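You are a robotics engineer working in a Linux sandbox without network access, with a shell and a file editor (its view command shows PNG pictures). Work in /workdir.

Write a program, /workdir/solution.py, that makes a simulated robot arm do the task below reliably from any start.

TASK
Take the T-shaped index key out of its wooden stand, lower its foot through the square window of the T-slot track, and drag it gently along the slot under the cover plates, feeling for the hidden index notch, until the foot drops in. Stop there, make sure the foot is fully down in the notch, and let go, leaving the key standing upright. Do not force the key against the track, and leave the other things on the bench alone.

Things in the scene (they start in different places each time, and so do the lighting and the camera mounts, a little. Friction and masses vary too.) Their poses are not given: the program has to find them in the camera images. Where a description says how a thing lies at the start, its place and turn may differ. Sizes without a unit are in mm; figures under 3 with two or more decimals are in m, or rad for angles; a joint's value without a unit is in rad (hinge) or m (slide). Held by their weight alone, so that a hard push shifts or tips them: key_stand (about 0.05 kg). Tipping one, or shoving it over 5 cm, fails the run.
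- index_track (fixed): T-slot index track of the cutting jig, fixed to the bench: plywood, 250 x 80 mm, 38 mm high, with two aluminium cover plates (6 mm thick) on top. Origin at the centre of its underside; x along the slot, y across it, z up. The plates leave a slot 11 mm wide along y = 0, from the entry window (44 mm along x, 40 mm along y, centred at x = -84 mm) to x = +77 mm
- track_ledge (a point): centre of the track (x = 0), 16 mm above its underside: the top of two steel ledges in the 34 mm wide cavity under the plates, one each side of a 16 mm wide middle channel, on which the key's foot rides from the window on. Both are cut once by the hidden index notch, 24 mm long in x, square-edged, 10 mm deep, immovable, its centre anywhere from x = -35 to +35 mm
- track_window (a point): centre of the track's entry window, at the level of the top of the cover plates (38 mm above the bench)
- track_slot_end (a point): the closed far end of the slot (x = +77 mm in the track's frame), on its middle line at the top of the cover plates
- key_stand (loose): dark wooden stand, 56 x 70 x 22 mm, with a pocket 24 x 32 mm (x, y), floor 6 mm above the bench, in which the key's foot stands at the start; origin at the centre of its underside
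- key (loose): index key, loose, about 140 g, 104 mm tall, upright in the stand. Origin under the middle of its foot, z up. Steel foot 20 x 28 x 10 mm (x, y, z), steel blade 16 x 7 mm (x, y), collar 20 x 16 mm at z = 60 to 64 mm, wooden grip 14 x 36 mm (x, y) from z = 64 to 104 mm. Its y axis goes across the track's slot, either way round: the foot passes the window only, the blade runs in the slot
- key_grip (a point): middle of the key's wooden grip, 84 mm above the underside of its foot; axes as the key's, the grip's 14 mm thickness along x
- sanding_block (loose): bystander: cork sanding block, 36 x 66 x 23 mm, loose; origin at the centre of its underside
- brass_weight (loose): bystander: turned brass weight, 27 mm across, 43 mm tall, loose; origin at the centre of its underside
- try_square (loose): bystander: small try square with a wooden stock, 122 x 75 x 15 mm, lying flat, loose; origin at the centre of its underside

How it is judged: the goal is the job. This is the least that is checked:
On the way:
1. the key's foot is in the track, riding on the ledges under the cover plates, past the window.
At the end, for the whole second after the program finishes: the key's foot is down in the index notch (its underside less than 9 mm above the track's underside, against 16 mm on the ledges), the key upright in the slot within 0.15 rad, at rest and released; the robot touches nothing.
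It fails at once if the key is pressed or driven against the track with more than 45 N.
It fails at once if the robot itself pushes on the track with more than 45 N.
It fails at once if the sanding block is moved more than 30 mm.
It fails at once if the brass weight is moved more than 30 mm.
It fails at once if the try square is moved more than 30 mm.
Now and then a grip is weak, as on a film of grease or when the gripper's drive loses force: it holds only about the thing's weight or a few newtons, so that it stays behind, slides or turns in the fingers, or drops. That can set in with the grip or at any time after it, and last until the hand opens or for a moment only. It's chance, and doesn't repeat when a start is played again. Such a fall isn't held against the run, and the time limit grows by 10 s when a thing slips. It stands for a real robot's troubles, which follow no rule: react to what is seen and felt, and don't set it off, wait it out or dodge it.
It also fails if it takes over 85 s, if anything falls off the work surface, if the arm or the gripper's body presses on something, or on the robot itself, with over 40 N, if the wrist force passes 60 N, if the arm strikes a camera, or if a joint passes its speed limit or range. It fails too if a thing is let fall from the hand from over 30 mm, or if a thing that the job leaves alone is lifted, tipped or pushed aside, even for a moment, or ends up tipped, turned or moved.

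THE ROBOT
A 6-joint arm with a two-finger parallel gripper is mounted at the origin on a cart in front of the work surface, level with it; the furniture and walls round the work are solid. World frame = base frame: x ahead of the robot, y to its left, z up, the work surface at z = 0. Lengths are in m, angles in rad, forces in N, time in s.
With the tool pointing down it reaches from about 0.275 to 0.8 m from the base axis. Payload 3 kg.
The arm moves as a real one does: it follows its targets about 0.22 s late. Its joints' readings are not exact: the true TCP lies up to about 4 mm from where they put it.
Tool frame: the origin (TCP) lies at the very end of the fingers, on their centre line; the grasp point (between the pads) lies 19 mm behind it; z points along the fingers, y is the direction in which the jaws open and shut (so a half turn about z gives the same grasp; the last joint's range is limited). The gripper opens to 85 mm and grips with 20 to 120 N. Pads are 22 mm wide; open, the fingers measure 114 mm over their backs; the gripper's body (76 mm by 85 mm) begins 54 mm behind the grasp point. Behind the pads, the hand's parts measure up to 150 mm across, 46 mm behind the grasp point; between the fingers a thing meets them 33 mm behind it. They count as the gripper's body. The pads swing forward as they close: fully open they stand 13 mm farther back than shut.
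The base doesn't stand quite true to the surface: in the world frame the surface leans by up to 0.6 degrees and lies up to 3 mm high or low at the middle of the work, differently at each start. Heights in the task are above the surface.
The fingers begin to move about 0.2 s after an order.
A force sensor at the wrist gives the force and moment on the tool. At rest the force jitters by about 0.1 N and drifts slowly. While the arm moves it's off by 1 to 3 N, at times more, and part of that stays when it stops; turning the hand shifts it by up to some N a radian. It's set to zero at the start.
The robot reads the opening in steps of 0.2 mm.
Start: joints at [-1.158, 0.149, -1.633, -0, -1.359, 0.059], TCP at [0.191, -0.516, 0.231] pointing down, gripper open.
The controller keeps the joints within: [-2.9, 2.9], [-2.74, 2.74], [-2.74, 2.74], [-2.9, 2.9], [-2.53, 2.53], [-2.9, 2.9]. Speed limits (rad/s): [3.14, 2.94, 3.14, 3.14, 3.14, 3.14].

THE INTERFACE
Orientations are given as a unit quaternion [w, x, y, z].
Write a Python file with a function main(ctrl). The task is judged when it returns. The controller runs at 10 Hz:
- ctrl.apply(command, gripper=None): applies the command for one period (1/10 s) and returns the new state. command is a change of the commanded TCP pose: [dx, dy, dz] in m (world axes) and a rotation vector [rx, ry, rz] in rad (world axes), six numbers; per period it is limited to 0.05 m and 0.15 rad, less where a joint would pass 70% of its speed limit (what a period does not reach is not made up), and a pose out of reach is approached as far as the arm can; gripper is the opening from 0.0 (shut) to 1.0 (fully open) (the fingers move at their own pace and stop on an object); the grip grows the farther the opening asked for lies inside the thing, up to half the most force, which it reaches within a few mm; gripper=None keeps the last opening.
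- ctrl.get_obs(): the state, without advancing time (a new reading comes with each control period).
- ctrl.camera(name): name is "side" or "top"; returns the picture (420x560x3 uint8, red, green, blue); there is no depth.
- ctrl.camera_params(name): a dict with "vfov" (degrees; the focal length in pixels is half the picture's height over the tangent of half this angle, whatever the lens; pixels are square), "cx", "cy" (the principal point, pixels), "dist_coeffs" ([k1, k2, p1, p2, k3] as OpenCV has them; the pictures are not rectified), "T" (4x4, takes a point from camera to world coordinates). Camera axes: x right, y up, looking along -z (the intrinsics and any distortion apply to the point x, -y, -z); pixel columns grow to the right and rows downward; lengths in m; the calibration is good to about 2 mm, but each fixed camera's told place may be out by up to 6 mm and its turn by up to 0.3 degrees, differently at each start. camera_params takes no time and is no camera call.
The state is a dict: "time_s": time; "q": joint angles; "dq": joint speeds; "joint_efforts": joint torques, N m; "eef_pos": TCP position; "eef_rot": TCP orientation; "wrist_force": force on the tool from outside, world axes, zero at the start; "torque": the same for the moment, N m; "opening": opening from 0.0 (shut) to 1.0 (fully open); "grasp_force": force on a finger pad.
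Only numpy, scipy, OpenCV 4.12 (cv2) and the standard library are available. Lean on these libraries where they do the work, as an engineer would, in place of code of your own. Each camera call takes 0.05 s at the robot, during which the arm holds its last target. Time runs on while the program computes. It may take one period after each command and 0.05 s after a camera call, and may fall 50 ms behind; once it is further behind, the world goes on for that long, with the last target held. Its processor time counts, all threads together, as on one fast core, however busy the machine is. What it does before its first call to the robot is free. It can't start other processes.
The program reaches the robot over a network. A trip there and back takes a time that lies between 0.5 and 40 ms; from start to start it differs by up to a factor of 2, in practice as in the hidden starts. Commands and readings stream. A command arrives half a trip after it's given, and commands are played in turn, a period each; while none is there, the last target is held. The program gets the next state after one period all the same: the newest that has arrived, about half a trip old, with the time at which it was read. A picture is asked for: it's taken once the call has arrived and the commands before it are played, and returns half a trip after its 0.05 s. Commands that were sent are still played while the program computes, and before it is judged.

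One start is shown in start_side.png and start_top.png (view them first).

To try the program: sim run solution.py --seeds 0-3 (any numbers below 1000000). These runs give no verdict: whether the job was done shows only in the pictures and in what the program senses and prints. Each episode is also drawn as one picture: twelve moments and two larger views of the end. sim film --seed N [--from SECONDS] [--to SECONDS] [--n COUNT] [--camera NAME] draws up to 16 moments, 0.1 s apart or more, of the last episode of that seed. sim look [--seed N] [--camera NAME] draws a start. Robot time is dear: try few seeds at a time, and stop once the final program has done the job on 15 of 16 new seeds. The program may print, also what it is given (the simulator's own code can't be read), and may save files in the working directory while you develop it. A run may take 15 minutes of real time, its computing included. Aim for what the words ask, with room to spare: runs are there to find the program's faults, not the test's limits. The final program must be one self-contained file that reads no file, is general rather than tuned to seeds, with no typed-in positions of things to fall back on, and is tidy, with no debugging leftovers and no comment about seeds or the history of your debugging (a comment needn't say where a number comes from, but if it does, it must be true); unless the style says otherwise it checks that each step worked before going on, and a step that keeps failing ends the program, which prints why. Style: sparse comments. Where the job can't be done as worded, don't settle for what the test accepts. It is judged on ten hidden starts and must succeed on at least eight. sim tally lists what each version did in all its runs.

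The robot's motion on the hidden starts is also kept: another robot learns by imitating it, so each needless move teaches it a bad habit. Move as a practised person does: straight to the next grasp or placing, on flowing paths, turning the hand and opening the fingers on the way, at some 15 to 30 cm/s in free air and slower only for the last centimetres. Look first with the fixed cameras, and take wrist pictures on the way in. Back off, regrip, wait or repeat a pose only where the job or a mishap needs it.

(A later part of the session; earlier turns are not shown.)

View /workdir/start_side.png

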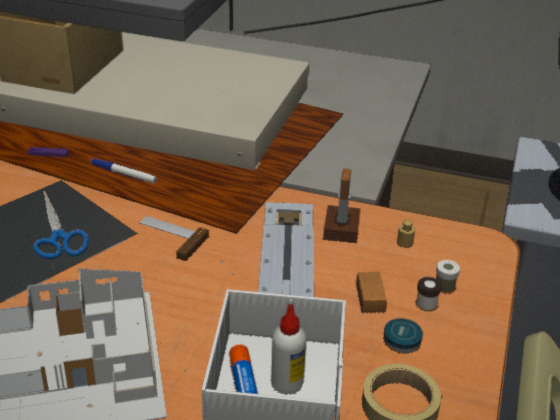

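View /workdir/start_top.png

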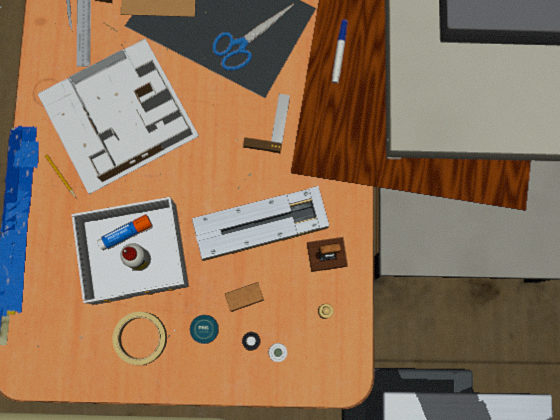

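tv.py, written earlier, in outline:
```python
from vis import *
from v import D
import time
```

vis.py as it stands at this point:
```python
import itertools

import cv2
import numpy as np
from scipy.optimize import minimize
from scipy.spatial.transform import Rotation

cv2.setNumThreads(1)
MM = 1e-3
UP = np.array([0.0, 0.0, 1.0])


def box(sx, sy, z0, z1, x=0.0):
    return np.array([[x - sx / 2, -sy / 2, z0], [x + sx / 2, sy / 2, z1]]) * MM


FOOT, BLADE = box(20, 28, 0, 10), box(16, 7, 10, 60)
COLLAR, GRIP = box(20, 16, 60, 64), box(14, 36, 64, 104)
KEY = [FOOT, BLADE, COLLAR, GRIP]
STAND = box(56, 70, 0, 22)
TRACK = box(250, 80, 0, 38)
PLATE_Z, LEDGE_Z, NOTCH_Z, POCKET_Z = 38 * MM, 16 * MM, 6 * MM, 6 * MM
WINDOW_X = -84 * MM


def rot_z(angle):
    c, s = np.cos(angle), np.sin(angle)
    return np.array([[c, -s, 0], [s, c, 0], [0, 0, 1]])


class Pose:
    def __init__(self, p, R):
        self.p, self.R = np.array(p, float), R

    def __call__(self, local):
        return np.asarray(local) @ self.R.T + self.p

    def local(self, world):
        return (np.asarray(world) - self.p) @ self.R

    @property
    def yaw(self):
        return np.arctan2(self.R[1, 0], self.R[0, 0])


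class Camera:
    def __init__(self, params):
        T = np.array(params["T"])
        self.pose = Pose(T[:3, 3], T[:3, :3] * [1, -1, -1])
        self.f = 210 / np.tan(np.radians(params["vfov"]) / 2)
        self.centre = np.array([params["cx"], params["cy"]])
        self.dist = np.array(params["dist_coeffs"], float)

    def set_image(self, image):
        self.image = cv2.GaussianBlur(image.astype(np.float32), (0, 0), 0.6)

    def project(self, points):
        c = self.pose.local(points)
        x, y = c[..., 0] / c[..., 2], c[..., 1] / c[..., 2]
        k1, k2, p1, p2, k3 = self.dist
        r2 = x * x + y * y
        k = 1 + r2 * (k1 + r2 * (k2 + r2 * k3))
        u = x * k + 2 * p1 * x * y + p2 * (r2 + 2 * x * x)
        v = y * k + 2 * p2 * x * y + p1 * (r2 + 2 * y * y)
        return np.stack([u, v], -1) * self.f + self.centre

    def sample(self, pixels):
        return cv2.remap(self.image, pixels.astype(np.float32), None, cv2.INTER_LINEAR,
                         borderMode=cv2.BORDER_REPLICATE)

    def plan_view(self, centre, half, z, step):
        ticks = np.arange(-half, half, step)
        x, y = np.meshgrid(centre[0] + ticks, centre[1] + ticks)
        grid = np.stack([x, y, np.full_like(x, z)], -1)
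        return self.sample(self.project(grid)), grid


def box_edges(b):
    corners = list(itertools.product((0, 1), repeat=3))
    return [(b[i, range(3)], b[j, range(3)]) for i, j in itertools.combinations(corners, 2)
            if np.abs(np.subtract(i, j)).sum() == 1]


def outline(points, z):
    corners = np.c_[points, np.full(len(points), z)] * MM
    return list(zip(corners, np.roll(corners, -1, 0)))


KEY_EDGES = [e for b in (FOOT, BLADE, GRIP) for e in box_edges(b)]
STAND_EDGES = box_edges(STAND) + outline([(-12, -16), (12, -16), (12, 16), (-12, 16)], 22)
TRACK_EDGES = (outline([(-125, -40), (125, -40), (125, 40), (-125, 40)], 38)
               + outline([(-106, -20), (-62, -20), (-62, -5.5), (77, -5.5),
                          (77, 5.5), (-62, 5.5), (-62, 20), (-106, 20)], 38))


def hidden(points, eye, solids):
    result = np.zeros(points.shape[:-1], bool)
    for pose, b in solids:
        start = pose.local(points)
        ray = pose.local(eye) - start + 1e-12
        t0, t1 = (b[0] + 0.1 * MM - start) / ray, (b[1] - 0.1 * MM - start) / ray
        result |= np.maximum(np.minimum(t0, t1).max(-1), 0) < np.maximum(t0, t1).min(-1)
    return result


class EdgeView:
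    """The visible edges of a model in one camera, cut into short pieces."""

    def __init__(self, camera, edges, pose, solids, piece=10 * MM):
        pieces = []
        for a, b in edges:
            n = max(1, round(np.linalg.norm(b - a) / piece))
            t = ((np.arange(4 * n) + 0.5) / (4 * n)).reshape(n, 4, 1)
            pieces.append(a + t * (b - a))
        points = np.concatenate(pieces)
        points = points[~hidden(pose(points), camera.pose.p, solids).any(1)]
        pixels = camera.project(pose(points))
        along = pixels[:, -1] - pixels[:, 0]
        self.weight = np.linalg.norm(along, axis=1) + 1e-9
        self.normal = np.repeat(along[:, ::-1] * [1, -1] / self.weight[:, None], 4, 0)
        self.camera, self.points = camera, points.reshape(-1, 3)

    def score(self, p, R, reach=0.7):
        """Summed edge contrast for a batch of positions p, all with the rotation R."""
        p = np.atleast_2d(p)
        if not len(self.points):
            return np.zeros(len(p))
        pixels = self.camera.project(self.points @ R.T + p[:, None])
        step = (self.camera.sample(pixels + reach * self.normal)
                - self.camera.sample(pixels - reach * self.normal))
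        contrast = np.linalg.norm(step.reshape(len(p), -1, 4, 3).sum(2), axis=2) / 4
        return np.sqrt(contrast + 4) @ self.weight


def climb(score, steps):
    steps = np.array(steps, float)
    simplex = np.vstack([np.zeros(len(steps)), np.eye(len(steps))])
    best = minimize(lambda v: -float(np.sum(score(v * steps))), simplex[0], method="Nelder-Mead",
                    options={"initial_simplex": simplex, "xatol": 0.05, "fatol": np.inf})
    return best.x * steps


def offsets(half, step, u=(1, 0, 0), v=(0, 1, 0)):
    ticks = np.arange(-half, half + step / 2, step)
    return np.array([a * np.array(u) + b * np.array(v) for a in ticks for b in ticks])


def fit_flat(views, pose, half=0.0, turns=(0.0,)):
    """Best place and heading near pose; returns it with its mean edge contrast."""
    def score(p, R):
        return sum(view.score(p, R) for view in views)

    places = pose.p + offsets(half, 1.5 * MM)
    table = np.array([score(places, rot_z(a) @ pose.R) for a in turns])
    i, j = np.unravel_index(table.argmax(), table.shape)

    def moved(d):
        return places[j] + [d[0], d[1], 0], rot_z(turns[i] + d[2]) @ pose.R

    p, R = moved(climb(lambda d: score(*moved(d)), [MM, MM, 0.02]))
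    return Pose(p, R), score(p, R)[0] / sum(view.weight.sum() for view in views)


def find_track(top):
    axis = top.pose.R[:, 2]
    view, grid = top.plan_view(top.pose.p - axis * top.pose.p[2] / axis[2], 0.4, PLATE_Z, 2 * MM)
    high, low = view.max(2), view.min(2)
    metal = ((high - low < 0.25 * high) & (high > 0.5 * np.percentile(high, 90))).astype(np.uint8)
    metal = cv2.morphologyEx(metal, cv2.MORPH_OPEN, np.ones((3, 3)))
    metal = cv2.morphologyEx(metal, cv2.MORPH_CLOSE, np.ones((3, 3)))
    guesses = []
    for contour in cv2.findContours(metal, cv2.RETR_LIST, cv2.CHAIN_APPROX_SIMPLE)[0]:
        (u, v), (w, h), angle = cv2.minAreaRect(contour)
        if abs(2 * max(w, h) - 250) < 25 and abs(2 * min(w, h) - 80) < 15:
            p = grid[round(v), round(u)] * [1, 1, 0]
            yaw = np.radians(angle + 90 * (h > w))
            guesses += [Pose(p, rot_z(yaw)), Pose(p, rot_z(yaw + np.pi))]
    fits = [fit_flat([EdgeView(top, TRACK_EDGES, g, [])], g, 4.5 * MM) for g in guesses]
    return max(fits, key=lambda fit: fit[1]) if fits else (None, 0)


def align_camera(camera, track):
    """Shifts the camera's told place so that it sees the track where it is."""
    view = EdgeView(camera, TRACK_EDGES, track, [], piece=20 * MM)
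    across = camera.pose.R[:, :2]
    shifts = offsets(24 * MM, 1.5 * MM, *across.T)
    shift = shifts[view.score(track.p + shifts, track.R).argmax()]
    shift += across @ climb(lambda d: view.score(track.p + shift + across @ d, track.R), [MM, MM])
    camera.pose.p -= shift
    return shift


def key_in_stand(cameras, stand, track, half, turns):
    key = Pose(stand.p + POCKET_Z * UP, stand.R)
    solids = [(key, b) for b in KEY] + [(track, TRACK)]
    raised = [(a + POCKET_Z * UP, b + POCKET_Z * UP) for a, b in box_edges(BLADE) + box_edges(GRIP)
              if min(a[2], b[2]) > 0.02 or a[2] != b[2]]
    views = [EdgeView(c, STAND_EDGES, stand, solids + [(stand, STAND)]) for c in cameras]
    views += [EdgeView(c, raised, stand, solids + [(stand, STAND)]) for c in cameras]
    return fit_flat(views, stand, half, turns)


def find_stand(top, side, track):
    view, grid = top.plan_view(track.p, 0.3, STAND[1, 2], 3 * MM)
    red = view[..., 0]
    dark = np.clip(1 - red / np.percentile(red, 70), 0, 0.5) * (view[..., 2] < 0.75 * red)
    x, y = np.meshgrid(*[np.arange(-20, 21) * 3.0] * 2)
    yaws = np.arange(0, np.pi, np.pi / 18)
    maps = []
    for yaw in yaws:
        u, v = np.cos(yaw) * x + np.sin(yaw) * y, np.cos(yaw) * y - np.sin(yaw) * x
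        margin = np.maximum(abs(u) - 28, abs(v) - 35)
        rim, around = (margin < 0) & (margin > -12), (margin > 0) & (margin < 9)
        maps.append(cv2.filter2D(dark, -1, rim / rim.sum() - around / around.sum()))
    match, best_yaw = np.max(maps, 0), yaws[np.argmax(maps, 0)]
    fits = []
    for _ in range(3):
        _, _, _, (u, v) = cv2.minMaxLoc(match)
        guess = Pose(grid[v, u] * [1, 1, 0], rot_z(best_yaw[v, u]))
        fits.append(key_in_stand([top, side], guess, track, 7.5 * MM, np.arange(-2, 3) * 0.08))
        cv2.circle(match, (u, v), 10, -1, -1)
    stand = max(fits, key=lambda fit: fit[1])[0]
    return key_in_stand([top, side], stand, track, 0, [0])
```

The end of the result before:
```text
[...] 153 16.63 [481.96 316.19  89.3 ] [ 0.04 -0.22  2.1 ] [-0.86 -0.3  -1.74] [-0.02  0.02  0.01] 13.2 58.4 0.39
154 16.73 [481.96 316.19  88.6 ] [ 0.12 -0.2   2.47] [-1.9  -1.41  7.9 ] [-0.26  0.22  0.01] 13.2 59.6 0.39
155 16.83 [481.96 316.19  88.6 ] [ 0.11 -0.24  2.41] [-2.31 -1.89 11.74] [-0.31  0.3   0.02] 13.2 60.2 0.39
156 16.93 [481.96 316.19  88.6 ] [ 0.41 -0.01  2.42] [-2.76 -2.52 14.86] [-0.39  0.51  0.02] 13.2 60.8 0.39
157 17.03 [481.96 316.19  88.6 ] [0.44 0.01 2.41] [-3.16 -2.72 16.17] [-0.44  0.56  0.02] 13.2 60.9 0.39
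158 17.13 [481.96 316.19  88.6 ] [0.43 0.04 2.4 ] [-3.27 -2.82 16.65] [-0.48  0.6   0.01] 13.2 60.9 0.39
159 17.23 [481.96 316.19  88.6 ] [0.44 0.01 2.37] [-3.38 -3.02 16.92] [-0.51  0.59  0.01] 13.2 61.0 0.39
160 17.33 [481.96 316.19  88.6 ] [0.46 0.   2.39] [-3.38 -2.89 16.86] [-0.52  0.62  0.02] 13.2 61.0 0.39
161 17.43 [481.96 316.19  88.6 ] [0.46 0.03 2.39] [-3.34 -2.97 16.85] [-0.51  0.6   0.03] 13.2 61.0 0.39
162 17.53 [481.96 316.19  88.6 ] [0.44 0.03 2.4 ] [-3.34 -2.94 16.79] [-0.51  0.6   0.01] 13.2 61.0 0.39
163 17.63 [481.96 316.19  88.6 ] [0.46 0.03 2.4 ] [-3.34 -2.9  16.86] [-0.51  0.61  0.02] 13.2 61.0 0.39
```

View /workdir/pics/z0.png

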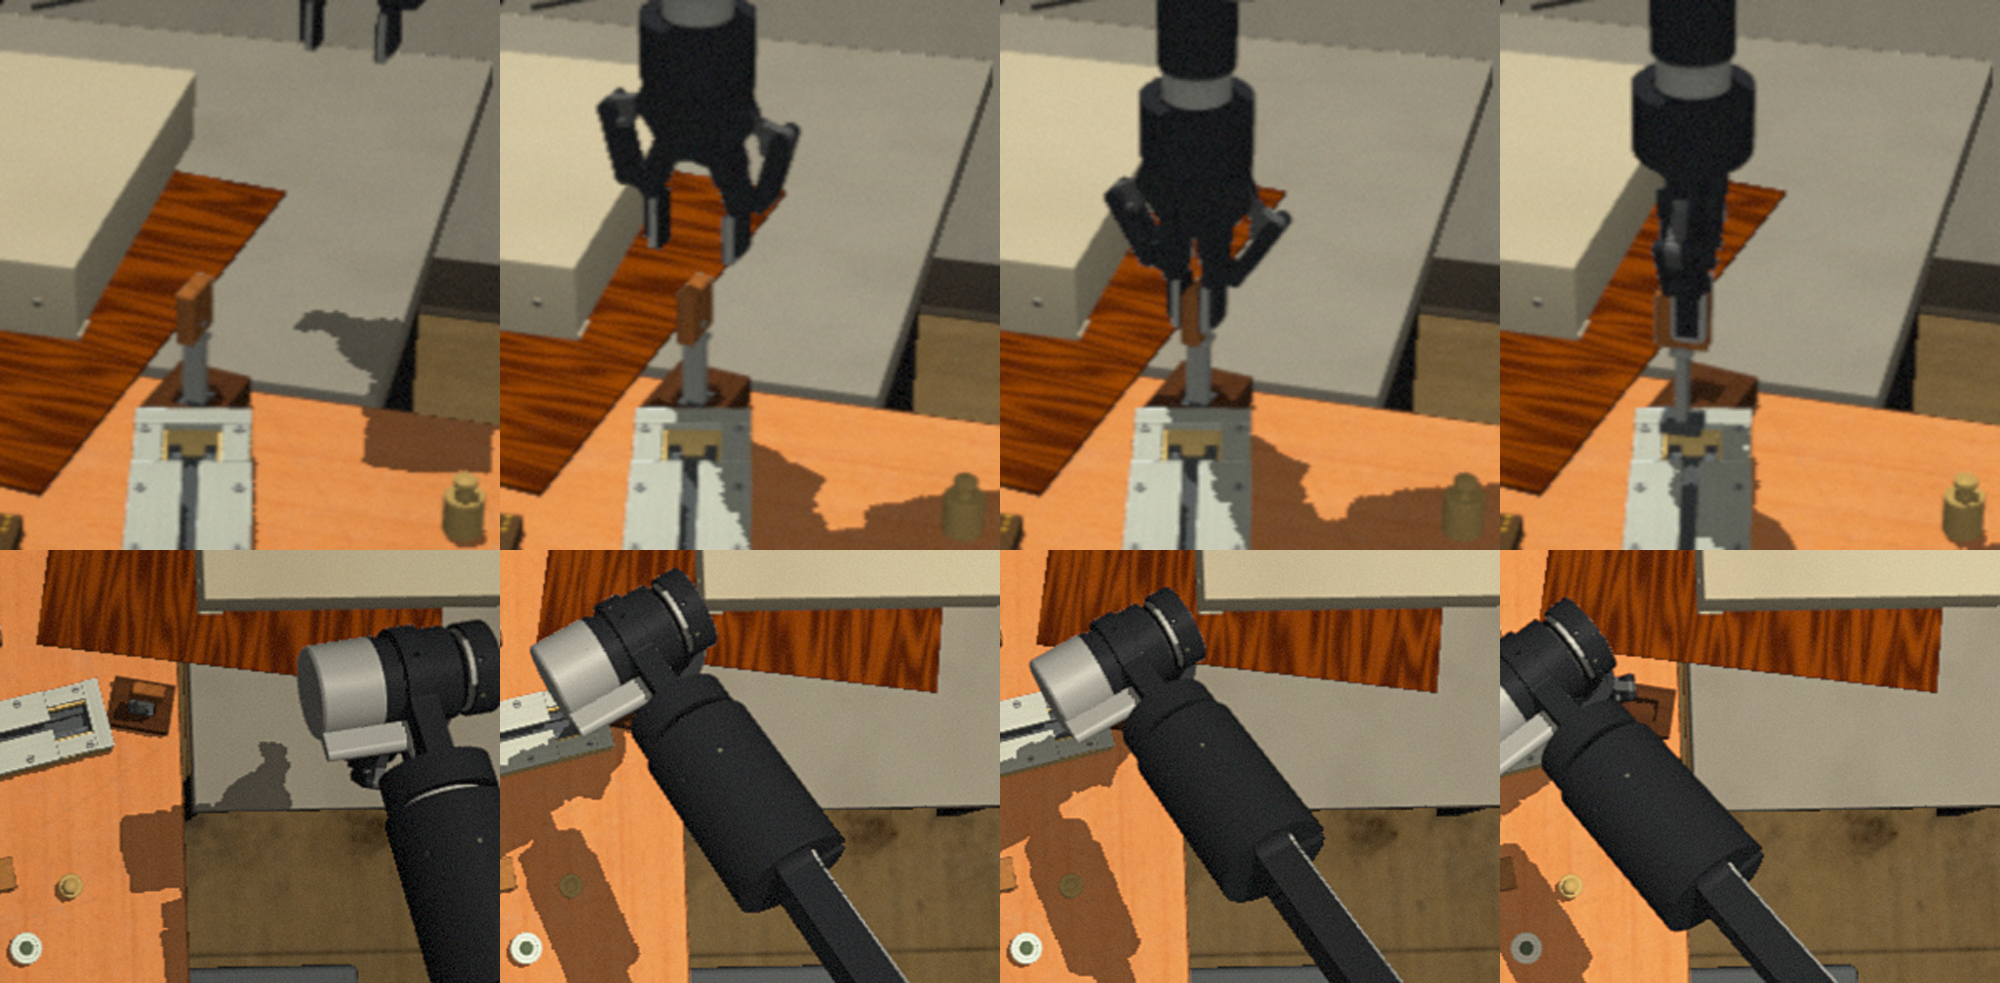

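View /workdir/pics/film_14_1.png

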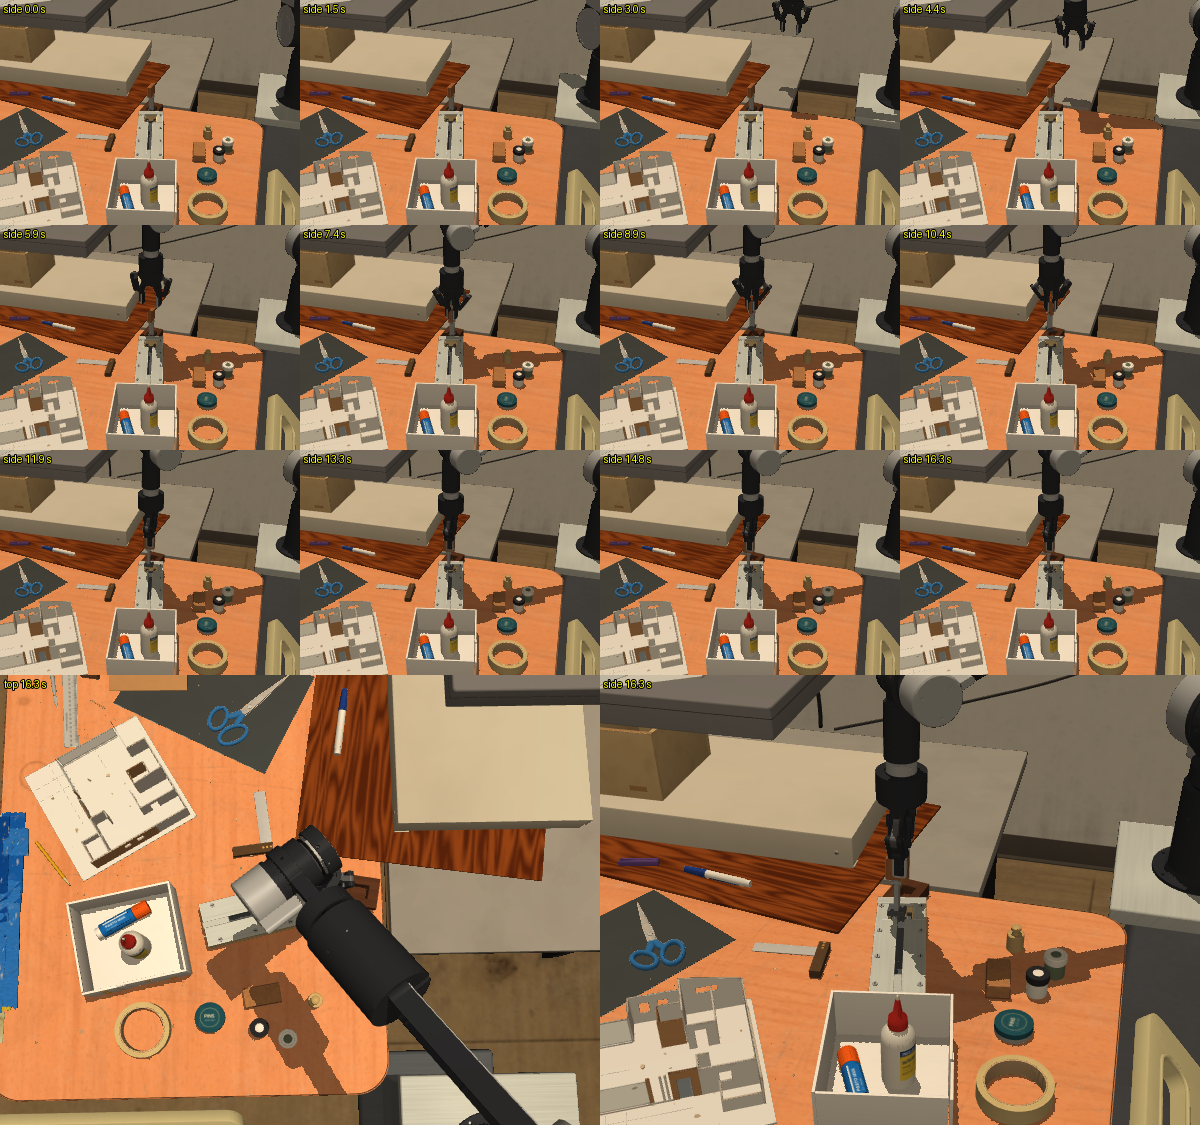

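```bash
cd /workdir; cat > s2.py <<'E'
from vis import *
from tv import draw
import pickle,glob
np.set_printoptions(precision=2,suppress=True,linewidth=170)
rows=[]
def pads(gap,th=7.5):
    return [np.array([[-11,s*gap/2 + min(0,s*th),-37],[11,s*gap/2+max(0,s*th),0]])*MM for s in(-1,1)]
for j,f in enumerate(sorted(glob.glob('data/e*.pkl'))):
    r=pickle.load(open(f,'rb'));tr=Pose(*r['tr']);st=Pose(*r['st'])
    side=Camera(r['cp']['side']);side.set_image(r['shots'][0][2]);align_camera(side,tr)
    ims=[]
    for tag,_,im,o in r['shots']:
        if tag not in('far','pre','at','closed','over','down'):continue
        side.set_image(im)
        H=Pose(o['eef_pos'],Rotation.from_quat(o['eef_rot'],scalar_first=True).as_matrix())
        A=side.pose.R[:,:2]
        if tag=='closed':Hc=H;key0=Pose(st.p+POCKET_Z*UP,st.R);continue
        if tag in('over','down'):
            P=Pose(H(Hc.local(key0.p)),H.R@Hc.R.T@key0.R);ed=KEY_EDGES;sol=[(P,b) for b in KEY]+[(H,b) for b in pads(14)]
        else:
            B=pads(o['opening']*85);P=H;ed=[e for b in B for e in box_edges(b) if max(e[0][2],e[1][2])>-.01];sol=[(H,b) for b in B]
        v=EdgeView(side,ed,P,sol);sh=offsets(.018,.001,*A.T);s=sh[v.score(P.p+sh,P.R).argmax()]
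        s=s+A@climb(lambda d:v.score(P.p+s+A@d,P.R),[MM,MM])
        print(j,tag,s@A*1e3,v.score(P.p+s,P.R)/v.weight.sum(),o['time_s'])
        Q=Pose(P.p+s,P.R)
        if tag!='far':ims.append(draw(side,im,[(ed,Q,[(Pose(p.p+s,p.R),b) for p,b in sol])],H.p-[0,0,.02*(tag in('over','down'))],w=40,s=6))
    rows.append(np.hstack(ims))
cv2.imwrite('pics/z.png',np.vstack(rows))
E
python3 s2.py
```

View /workdir/pics/z.png

```text
0 far [ 2.18 -0.66] [6.75] 3.7417
0 pre [0.96 0.07] [6.61] 5.5
0 at [ 0.82 -0.81] [7.02] 6.85
0 over [-5.2   1.89] [6.57] 11.625
0 down [-5.21  2.25] [6.16] 14.9833
1 far [-5.71 -4.13] [6.7] 3.7417
1 pre [-6.24 -3.6 ] [6.64] 5.4833
1 at [-6.41 -3.76] [6.93] 6.8167
1 over [-2.71 -3.09] [6.44] 11.5333
1 down [-2.76 -3.3 ] [5.82] 17.7667
```

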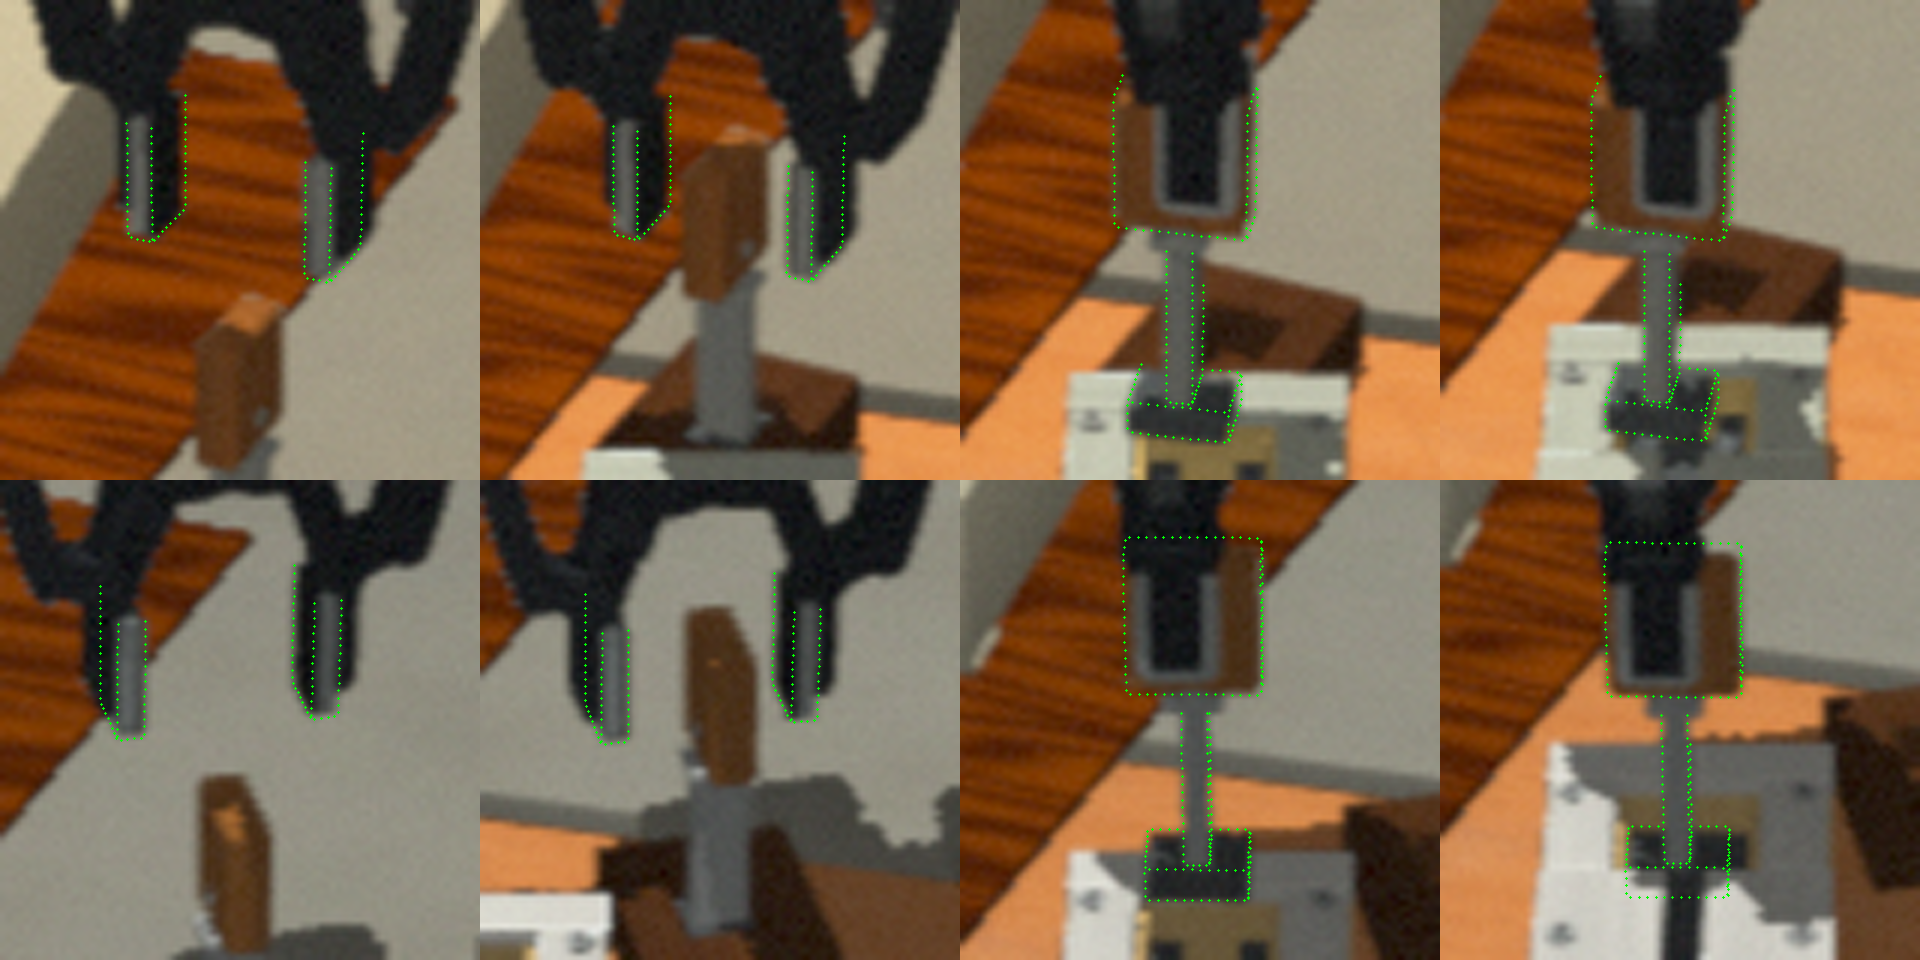

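```bash
cd /workdir; cat > ctl.py <<'E'


class Failure(Exception):
    pass


class Slip(Exception):
    pass


def fingers(gap):
    swing = 13 * MM * (gap / MAX_GAP) ** 2.3
    parts = [[[-11, 0, -37], [11, 7.5, 0]], [[-7, 7.5, -37], [7, 13, -3]]]
    parts = np.array(parts) * MM + [0, gap / 2, -swing]
    return list(parts) + [np.sort(b * [1, -1, 1], 0) for b in parts]


def best_shift(view, pose, half):
    """The shift across the line of sight that lays the model on the picture."""
    across = view.camera.pose.R[:, :2]
    shifts = offsets(half, 1.5 * MM, *across.T)
    shift = shifts[view.score(pose.p + shifts, pose.R).argmax()]
    return shift + across @ climb(lambda d: view.score(pose.p + shift + across @ d, pose.R), [MM, MM])


def likeliest(shift, camera, axes, spread):
    """The likeliest 3-D move that looks like shift, given its spread along the axes."""
    across = camera.pose.R[:, :2]
    prior = axes @ np.diag(np.square(spread)) @ axes.T
    return prior @ across @ np.linalg.solve(across.T @ prior @ across, across.T @ shift)


MAX_GAP, OPEN_GAP = 85 * MM, 47 * MM
GRASP_Z = 73 * MM
DT = 0.1


class Arm:
    """Moves the hand in the cameras' frame, which is offset from the robot's."""

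    def __init__(self, ctrl):
        self.ctrl, self.obs = ctrl, ctrl.get_obs()
        self.offset = np.zeros(3)
        self.goal, self.speed = self.hand, 0.0
        self.bias = np.zeros(3)

    @property
    def hand(self):
        R = Rotation.from_quat(np.roll(self.obs["eef_rot"], -1)).as_matrix()
        return Pose(self.obs["eef_pos"] + self.offset, R)

    @property
    def gap(self):
        return self.obs["opening"] * MAX_GAP

    @property
    def force(self):
        return self.obs["wrist_force"] - self.bias

    def recalibrate(self, shift):
        self.offset = self.offset + shift
        self.goal = Pose(self.goal.p + shift, self.goal.R)

    def step(self, goal, gap=None):
        move = goal.p - self.goal.p
        turn = Rotation.from_matrix(goal.R @ self.goal.R.T).as_rotvec()
        self.obs = self.ctrl.apply(np.r_[move, turn], None if gap is None else gap / MAX_GAP)
        self.goal, self.speed = goal, np.linalg.norm(move) / DT

    def nudge(self, move):
        self.step(Pose(self.goal.p + move, self.goal.R))

    def wait(self, seconds, gap=None):
        for _ in range(round(seconds / DT)):
            self.step(self.goal, gap)

    def turn_to(self, goal):
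        """The shortest turn to goal, and the last joint's angle after it."""
        turn = Rotation.from_matrix(goal.R @ self.goal.R.T).as_rotvec()
        swing = np.arctan2(goal.p[1], goal.p[0]) - np.arctan2(self.goal.p[1], self.goal.p[0])
        return turn, self.obs["q"][5] + swing - turn[2]

    def glide(self, goal, via=(), speed=0.28, accel=0.5, end_speed=0.0, gap=None, watch=None):
        """Follows a Bezier curve, with via as its inner control points."""
        start = self.goal
        curve = BPoly(np.array([start.p, *via, goal.p])[:, None], [0, 1])(np.linspace(0, 1, 200))
        s = np.r_[0, np.cumsum(np.linalg.norm(np.diff(curve, axis=0), axis=1) + 1e-9)]
        v = np.sqrt(np.minimum(self.speed ** 2 + 2 * accel * s, end_speed ** 2 + 2 * accel * (s[-1] - s)))
        v = np.minimum(v, speed)
        t = np.r_[0, np.cumsum(2 * np.diff(s) / (v[1:] + v[:-1]))]
        turn, wrist = self.turn_to(goal)
        if abs(wrist) > 2.8 and abs(turn[2]) > 2:
            turn *= 1 - 2 * np.pi / np.linalg.norm(turn)
        n = max(1, round(t[-1] / DT), int(np.ceil(1.5 * np.linalg.norm(turn) / 0.14)))
        for u in np.arange(1, n + 1) / n:
            p = [np.interp(u * t[-1], t, c) for c in curve.T]
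            self.step(Pose(p, Rotation.from_rotvec(turn * u * u * (3 - 2 * u)).as_matrix() @ start.R), gap)
            if watch:
                watch()


class Job:
    def __init__(self, ctrl):
        self.ctrl, self.arm = ctrl, Arm(ctrl)
        self.top, self.side = (Camera(ctrl.camera_params(name)) for name in ("top", "side"))

    def survey(self):
        self.top.set_image(self.ctrl.camera("top"))
        self.side.set_image(self.ctrl.camera("side"))
        self.track, contrast = find_track(self.top)
        align_camera(self.side, self.track)
        self.stand, contrast = find_stand(self.top, self.side, self.track)
        self.key = Pose(self.stand.p + POCKET_Z * UP, self.stand.R)

    def side_picture(self):
        """Takes a picture and returns the hand's pose in it."""
        before = self.arm.hand
        self.side.set_image(self.ctrl.camera("side"))
        self.arm.obs = self.ctrl.get_obs()
        return Pose((before.p + self.arm.hand.p) / 2, self.arm.hand.R)

    def calibrate_hand(self):
        hand = self.side_picture()
        parts = fingers(self.arm.gap)
        edges = [e for b in parts for e in box_edges(b) if max(e[0][2], e[1][2]) > -20 * MM]
        view = EdgeView(self.side, edges, hand, [(hand, b) for b in parts])
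        shift = best_shift(view, hand, 21 * MM)
        print('hand',(shift@self.side.pose.R*1e3).round(1),view.score(hand.p+shift,hand.R)/view.weight.sum())
        self.arm.recalibrate(likeliest(shift, self.side, np.eye(3), [4, 4, 2.5]))

    def grasp_on(self, key):
        if key.R[:, 0] @ self.track.R[:, 0] < 0:
            key = Pose(key.p, key.R @ rot_z(np.pi))
        grips = [Pose([0, 0, GRASP_Z], rot_z(a) @ np.diag([1, -1, -1])) for a in (-np.pi / 2, np.pi / 2)]
        grip = min(grips, key=lambda g: abs(self.arm.turn_to(self.track @ g)[1]))
        return key, key @ grip

    def pick(self):
        arm = self.arm
        key, grasp = self.grasp_on(self.key)
        above = grasp.raised(45 * MM)
        arm.glide(above, [above.p + 0.11 * UP + 0.15 * (arm.goal.p - above.p), above.p + 0.07 * UP],
                  end_speed=0.04, gap=OPEN_GAP)
        self.calibrate_hand()
        arm.glide(grasp, [grasp.p + 25 * MM * UP], speed=0.08, accel=0.25)
        arm.wait(0.1)
        arm.wait(0.5, gap=0)
        if not 11 * MM < arm.gap < 17 * MM:
            raise Slip("the fingers did not close on the key")
        self.held = arm.hand.inverse() @ key

    def check_grip(self):
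        if self.arm.gap < 9 * MM:
            raise Slip("the key left the fingers")

    def see_held_key(self, spread, half=12 * MM):
        hand = self.side_picture()
        key = hand @ self.held
        solids = ([(key, b) for b in KEY] + [(hand, b) for b in fingers(self.arm.gap)]
                  + [(hand, KNUCKLES)] + [(self.track, b) for b in PLATES])
        view = EdgeView(self.side, KEY_EDGES, key, solids)
        shift = best_shift(view, key, half)
        move = likeliest(shift, self.side, self.track.R, spread)
        print('key',(shift@self.side.pose.R*1e3).round(1),(move@self.track.R*1e3).round(1),view.score(key.p+shift,key.R)/view.weight.sum(),self.track.local(key.p).round(4))
        return hand.inverse() @ Pose(key.p + move, key.R)

    def hand_for(self, x, z):
        return self.track @ Pose([x, 0, z], np.eye(3)) @ self.held.inverse()

    @property
    def foot(self):
        return self.track.local((self.arm.hand @ self.held).p)

    def carry(self):
        arm = self.arm
        arm.glide(arm.goal.raised(38 * MM), speed=0.08, accel=0.1, end_speed=0.08, watch=self.check_grip)
        self.see_held_key([1, 1, 1])
        over = self.hand_for(WINDOW_X, PLATE_Z + 8 * MM)
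        arm.glide(over, [arm.goal.p + 18 * MM * UP, over.p + 12 * MM * UP], speed=0.18, watch=self.check_grip)
        arm.wait(0.3)
        self.held = self.see_held_key([3, 4, 1])
        arm.glide(self.hand_for(WINDOW_X, PLATE_Z + 3 * MM), speed=0.03, accel=0.1, end_speed=0.01)

    def press_down(self, floor):
        """Lowers the key until it bears on something, giving way to sideways forces."""
        arm = self.arm
        while self.foot[2] > floor - 4 * MM:
            self.check_grip()
            force = arm.force
            if force[2] > 4:
                return True
            if np.linalg.norm(force) < 1.5:
                arm.bias = arm.bias + 0.2 * force
            give = 0.06 * MM * (force - np.clip(force, -1.5, 1.5)) * [1, 1, 0]
            arm.nudge(give - UP * DT * (0.01 if self.foot[2] > floor + 4.5 * MM else 0.004))
        return False

    def drag(self):
        arm, R = self.arm, self.track.R
        speed = 0.0
        while self.foot[0] < 42 * MM:
            self.check_grip()
            x = self.foot[0]
            fx, fy, fz = arm.force @ R
            if x > -42 * MM and fz < 2.5:
                arm.nudge(R[:, 0] * (((arm.hand.p - arm.goal.p) @ R[:, 0]) + 0.7 * MM))
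                return 'drop'
            if fx < -6 - max(fz, 0):
                arm.nudge(R[:, 0] * (((arm.hand.p - arm.goal.p) @ R[:, 0]) - 2 * MM))
                return 'blocked'
            speed = min(speed + 0.005, 0.018 if x < -45 * MM else 0.013)
            arm.nudge(R @ [speed * DT, 0.05 * MM * (fy - np.clip(fy, -1.5, 1.5)), 0.02 * MM * (fz - 8)])

    def run(self):
        self.survey()
        self.pick()
        self.carry()
        self.arm.bias = self.arm.obs["wrist_force"]
        print(self.press_down(LEDGE_Z), self.foot)
        if self.foot[2] > 0.022:
            return
        print(self.drag(), self.foot)
        print(self.press_down(NOTCH_Z), self.foot)
        self.see_held_key([1, 3, 5], 15 * MM)
        self.arm.wait(0.4, gap=OPEN_GAP)
        self.arm.glide(self.arm.goal.raised(70 * MM), speed=0.15)
        self.arm.wait(0.2)


def main(ctrl):
    try:
        Job(ctrl).run()
    except (Slip, Failure) as error:
        print("stopped:", error)
E
python3 - <<'E'
s=open('vis.py').read()
s=s.replace("from scipy.optimize","from scipy.interpolate import BPoly\nfrom scipy.optimize")
s=s.replace("    @property\n    def yaw","""    def __matmul__(self, other):
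        return Pose(self(other.p), self.R @ other.R)

    def inverse(self):
        return Pose(-self.p @ self.R, self.R.T)

    def raised(self, height):
        return Pose(self.p + height * UP, self.R)

    @property
    def yaw""")
s=s.replace("PLATE_Z, LEDGE_Z,","""PLATES = [np.array(b) * MM for b in (
    [[-125, -40, 0], [-106, 40, 38]], [[77, -40, 0], [125, 40, 38]],
    [[-125, -40, 0], [125, -17, 32]], [[-125, 17, 0], [125, 40, 32]],
    [[-106, -40, 32], [-62, -20, 38]], [[-106, 20, 32], [-62, 40, 38]],
    [[-62, -40, 32], [77, -5.5, 38]], [[-62, 5.5, 32], [77, 40, 38]])]
KNUCKLES = box(34, 90, -110, -45)
PLATE_Z, LEDGE_Z,""")
open('vis.py','w').write(s)
E
cat > rec.py <<'E'

_main = main
def main(ctrl):
    import pickle, time, sys, builtins
    rec = {'log': [], 'shots': [], 'cp': {n: ctrl.camera_params(n) for n in ('top', 'side')}, 'out': []}
    jobs = []
    init = Job.__init__
    def new(self, *a):
        jobs.append(self); init(self, *a)
    Job.__init__ = new
    globals()['print'] = lambda *a: rec['out'].append('%.1f ' % ctrl.get_obs()['time_s'] + ' '.join(map(str, a)))
    class P:
        def __getattr__(s, n): return getattr(ctrl, n)
        def apply(s, c, g=None):
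            j = jobs[0]
            if 'HOOK' in globals(): g = HOOK(j, g)
            o = ctrl.apply(c, g)
            f = sys._getframe(1); names = []
            while f and f.f_code.co_name != 'main': names.append(f.f_code.co_name); f = f.f_back
            try: foot = j.foot
            except Exception: foot = np.zeros(3)
            rec['log'].append((np.array(c), g, o, foot, j.arm.bias.copy(), names[::-1]))
            return o
        def camera(s, n):
            im = ctrl.camera(n); rec['shots'].append((n, im, ctrl.get_obs(), len(rec['log']))); return im
    try: _main(P())
    finally:
        j = jobs[0]
        rec['track'] = (j.track.p, j.track.R); rec['stand'] = (j.stand.p, j.stand.R); rec['offset'] = j.arm.offset
        rec['end'] = ctrl.camera('side')
        name = 'data/r%d.pkl' % (time.time_ns() // 1000000 % 10**9)
        pickle.dump(rec, open(name, 'wb')); builtins.print(name); builtins.print('\n'.join(rec['out']))
E
cat vis.py ctl.py rec.py > dev.py; sim run dev.py --seeds 0-3
cat > pl.py <<'E'
import pickle,glob,sys,numpy as np
import matplotlib; matplotlib.use('Agg'); import matplotlib.pyplot as plt
E
python3 pl.py
```

```text
seed 0: ran (19.53 s, 0.25 s of it while the program computed)
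  peaks (forces smoothed over 0.04 s; joint_speed as a share of its limit): {'wrist_N': 34.76, 'joint_speed': 0.39}
  printed:
    data/r218115234.pkl
    3.9 hand [-5.6 -3.5 -0. ] [7.21394534]
    6.2 key [-1.7  0.2 -0. ] [ 0.2 -1.7 -0.1] [5.46959707] [-0.1459  0.073   0.0285]
    8.1 key [-1.5 -0.2 -0. ] [-0.3 -1.6  0.1] [6.66967287] [-0.0849  0.0005  0.0498]
    11.4 True [-8.39590061e-02 -5.84859311e-05  1.65844463e-02]
    15.0 drop [-0.031528    0.00188551  0.01676121]
    16.7 True [-3.25841226e-02  8.49590348e-05  6.87688294e-03]
    16.8 key [-11.   15.5  -0. ] [  0.5 -11.3 -18.2] [6.14646587] [-0.0326  0.0001  0.0069]
seed 1: ran (18.71 s, 0.25 s of it while the program computed)
  peaks (forces smoothed over 0.04 s; joint_speed as a share of its limit): {'wrist_N': 33.13, 'joint_speed': 0.45}
  printed:
    data/r218114600.pkl
    4.0 hand [ 1.5 -0.4  0. ] [6.69274757]
    6.3 key [ 2.2 -0.1  0. ] [-0.1  2.2  0.1] [5.50445416] [-0.1673  0.0014  0.0284]
    7.9 key [5.7 1.7 0. ] [ 2.3  5.8 -0.4] [7.03633711] [-0.0837  0.0006  0.0503]
    11.6 True [-0.08450804 -0.00042253  0.01573318]
    15.3 drop [-3.06251507e-02  8.35840771e-05  1.63922913e-02]
    15.8 True [-0.03036005  0.00171166  0.01557652]
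    15.9 key [-0.7 13.6 -0. ] [  0.4  -0.7 -16. ] [5.98493856] [-0.0307  0.0015  0.0155]
seed 2: ran (21.12 s, 0.24 s of it while the program computed)
  peaks (forces smoothed over 0.04 s; joint_speed as a share of its limit): {'wrist_N': 38.67, 'joint_speed': 0.37}
  printed:
    data/r218117185.pkl
    4.0 hand [-5.6 -6.4  0. ] [7.52748365]
    6.4 key [ 0.6  1.7 -0. ] [ 0.6  1.  -1.4] [5.82291784] [-0.1118 -0.0792  0.0284]
    8.5 key [-4.3  0.2 -0. ] [ 2.2 -3.7 -0.1] [5.94401485] [-0.083  -0.0011  0.0493]
    12.0 True [-0.08420625 -0.00028193  0.01606697]
    16.7 drop [-0.01716887  0.00100008  0.0165891 ]
    18.3 True [-1.80047532e-02 -7.62750190e-05  6.58725973e-03]
    18.3 key [-6.2 15.3 -0. ] [  1.1  -7.1 -20. ] [6.25160492] [-0.018  -0.0001  0.0066]
seed 3: ran (23.68 s, 0.25 s of it while the program computed)
  peaks (forces smoothed over 0.04 s; joint_speed as a share of its limit): {'wrist_N': 28.08, 'joint_speed': 0.42}
  printed:
    data/r218117284.pkl
    3.9 hand [  1.4 -10.1  -0. ] [7.35706823]
    6.2 key [  0.2 -15.1   0. ] [-8.4 -0.1 12.6] [6.04965964] [-0.1077  0.0759  0.0281]
    8.3 key [ 2.9  0.3 -0. ] [ 0.3  2.9 -0.1] [5.74765737] [-0.0835  0.0007  0.0496]
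    11.6 True [-0.08463689 -0.00023555  0.01682286]
    19.2 drop [0.02047984 0.00061646 0.01765433]
    20.8 True [0.01811604 0.00033092 0.00682481]
    20.9 key [-1.7  0.8  0. ] [ 0.  -1.7 -1. ] [5.8646401] [0.0181 0.0003 0.0068]
seed 0 drawn, picture: /workdir/pics/film_18_0.png
seed 1 drawn, picture: /workdir/pics/film_18_1.png
seed 2 drawn, picture: /workdir/pics/film_18_2.png
seed 3 drawn, picture: /workdir/pics/film_18_3.png
4 run
Traceback (most recent call last):
  File "/workdir/pl.py", line 2, in <module>
    import matplotlib; matplotlib.use('Agg'); import matplotlib.pyplot as plt
    ^^^^^^^^^^^^^^^^^
ModuleNotFoundError: No module named 'matplotlib'
```

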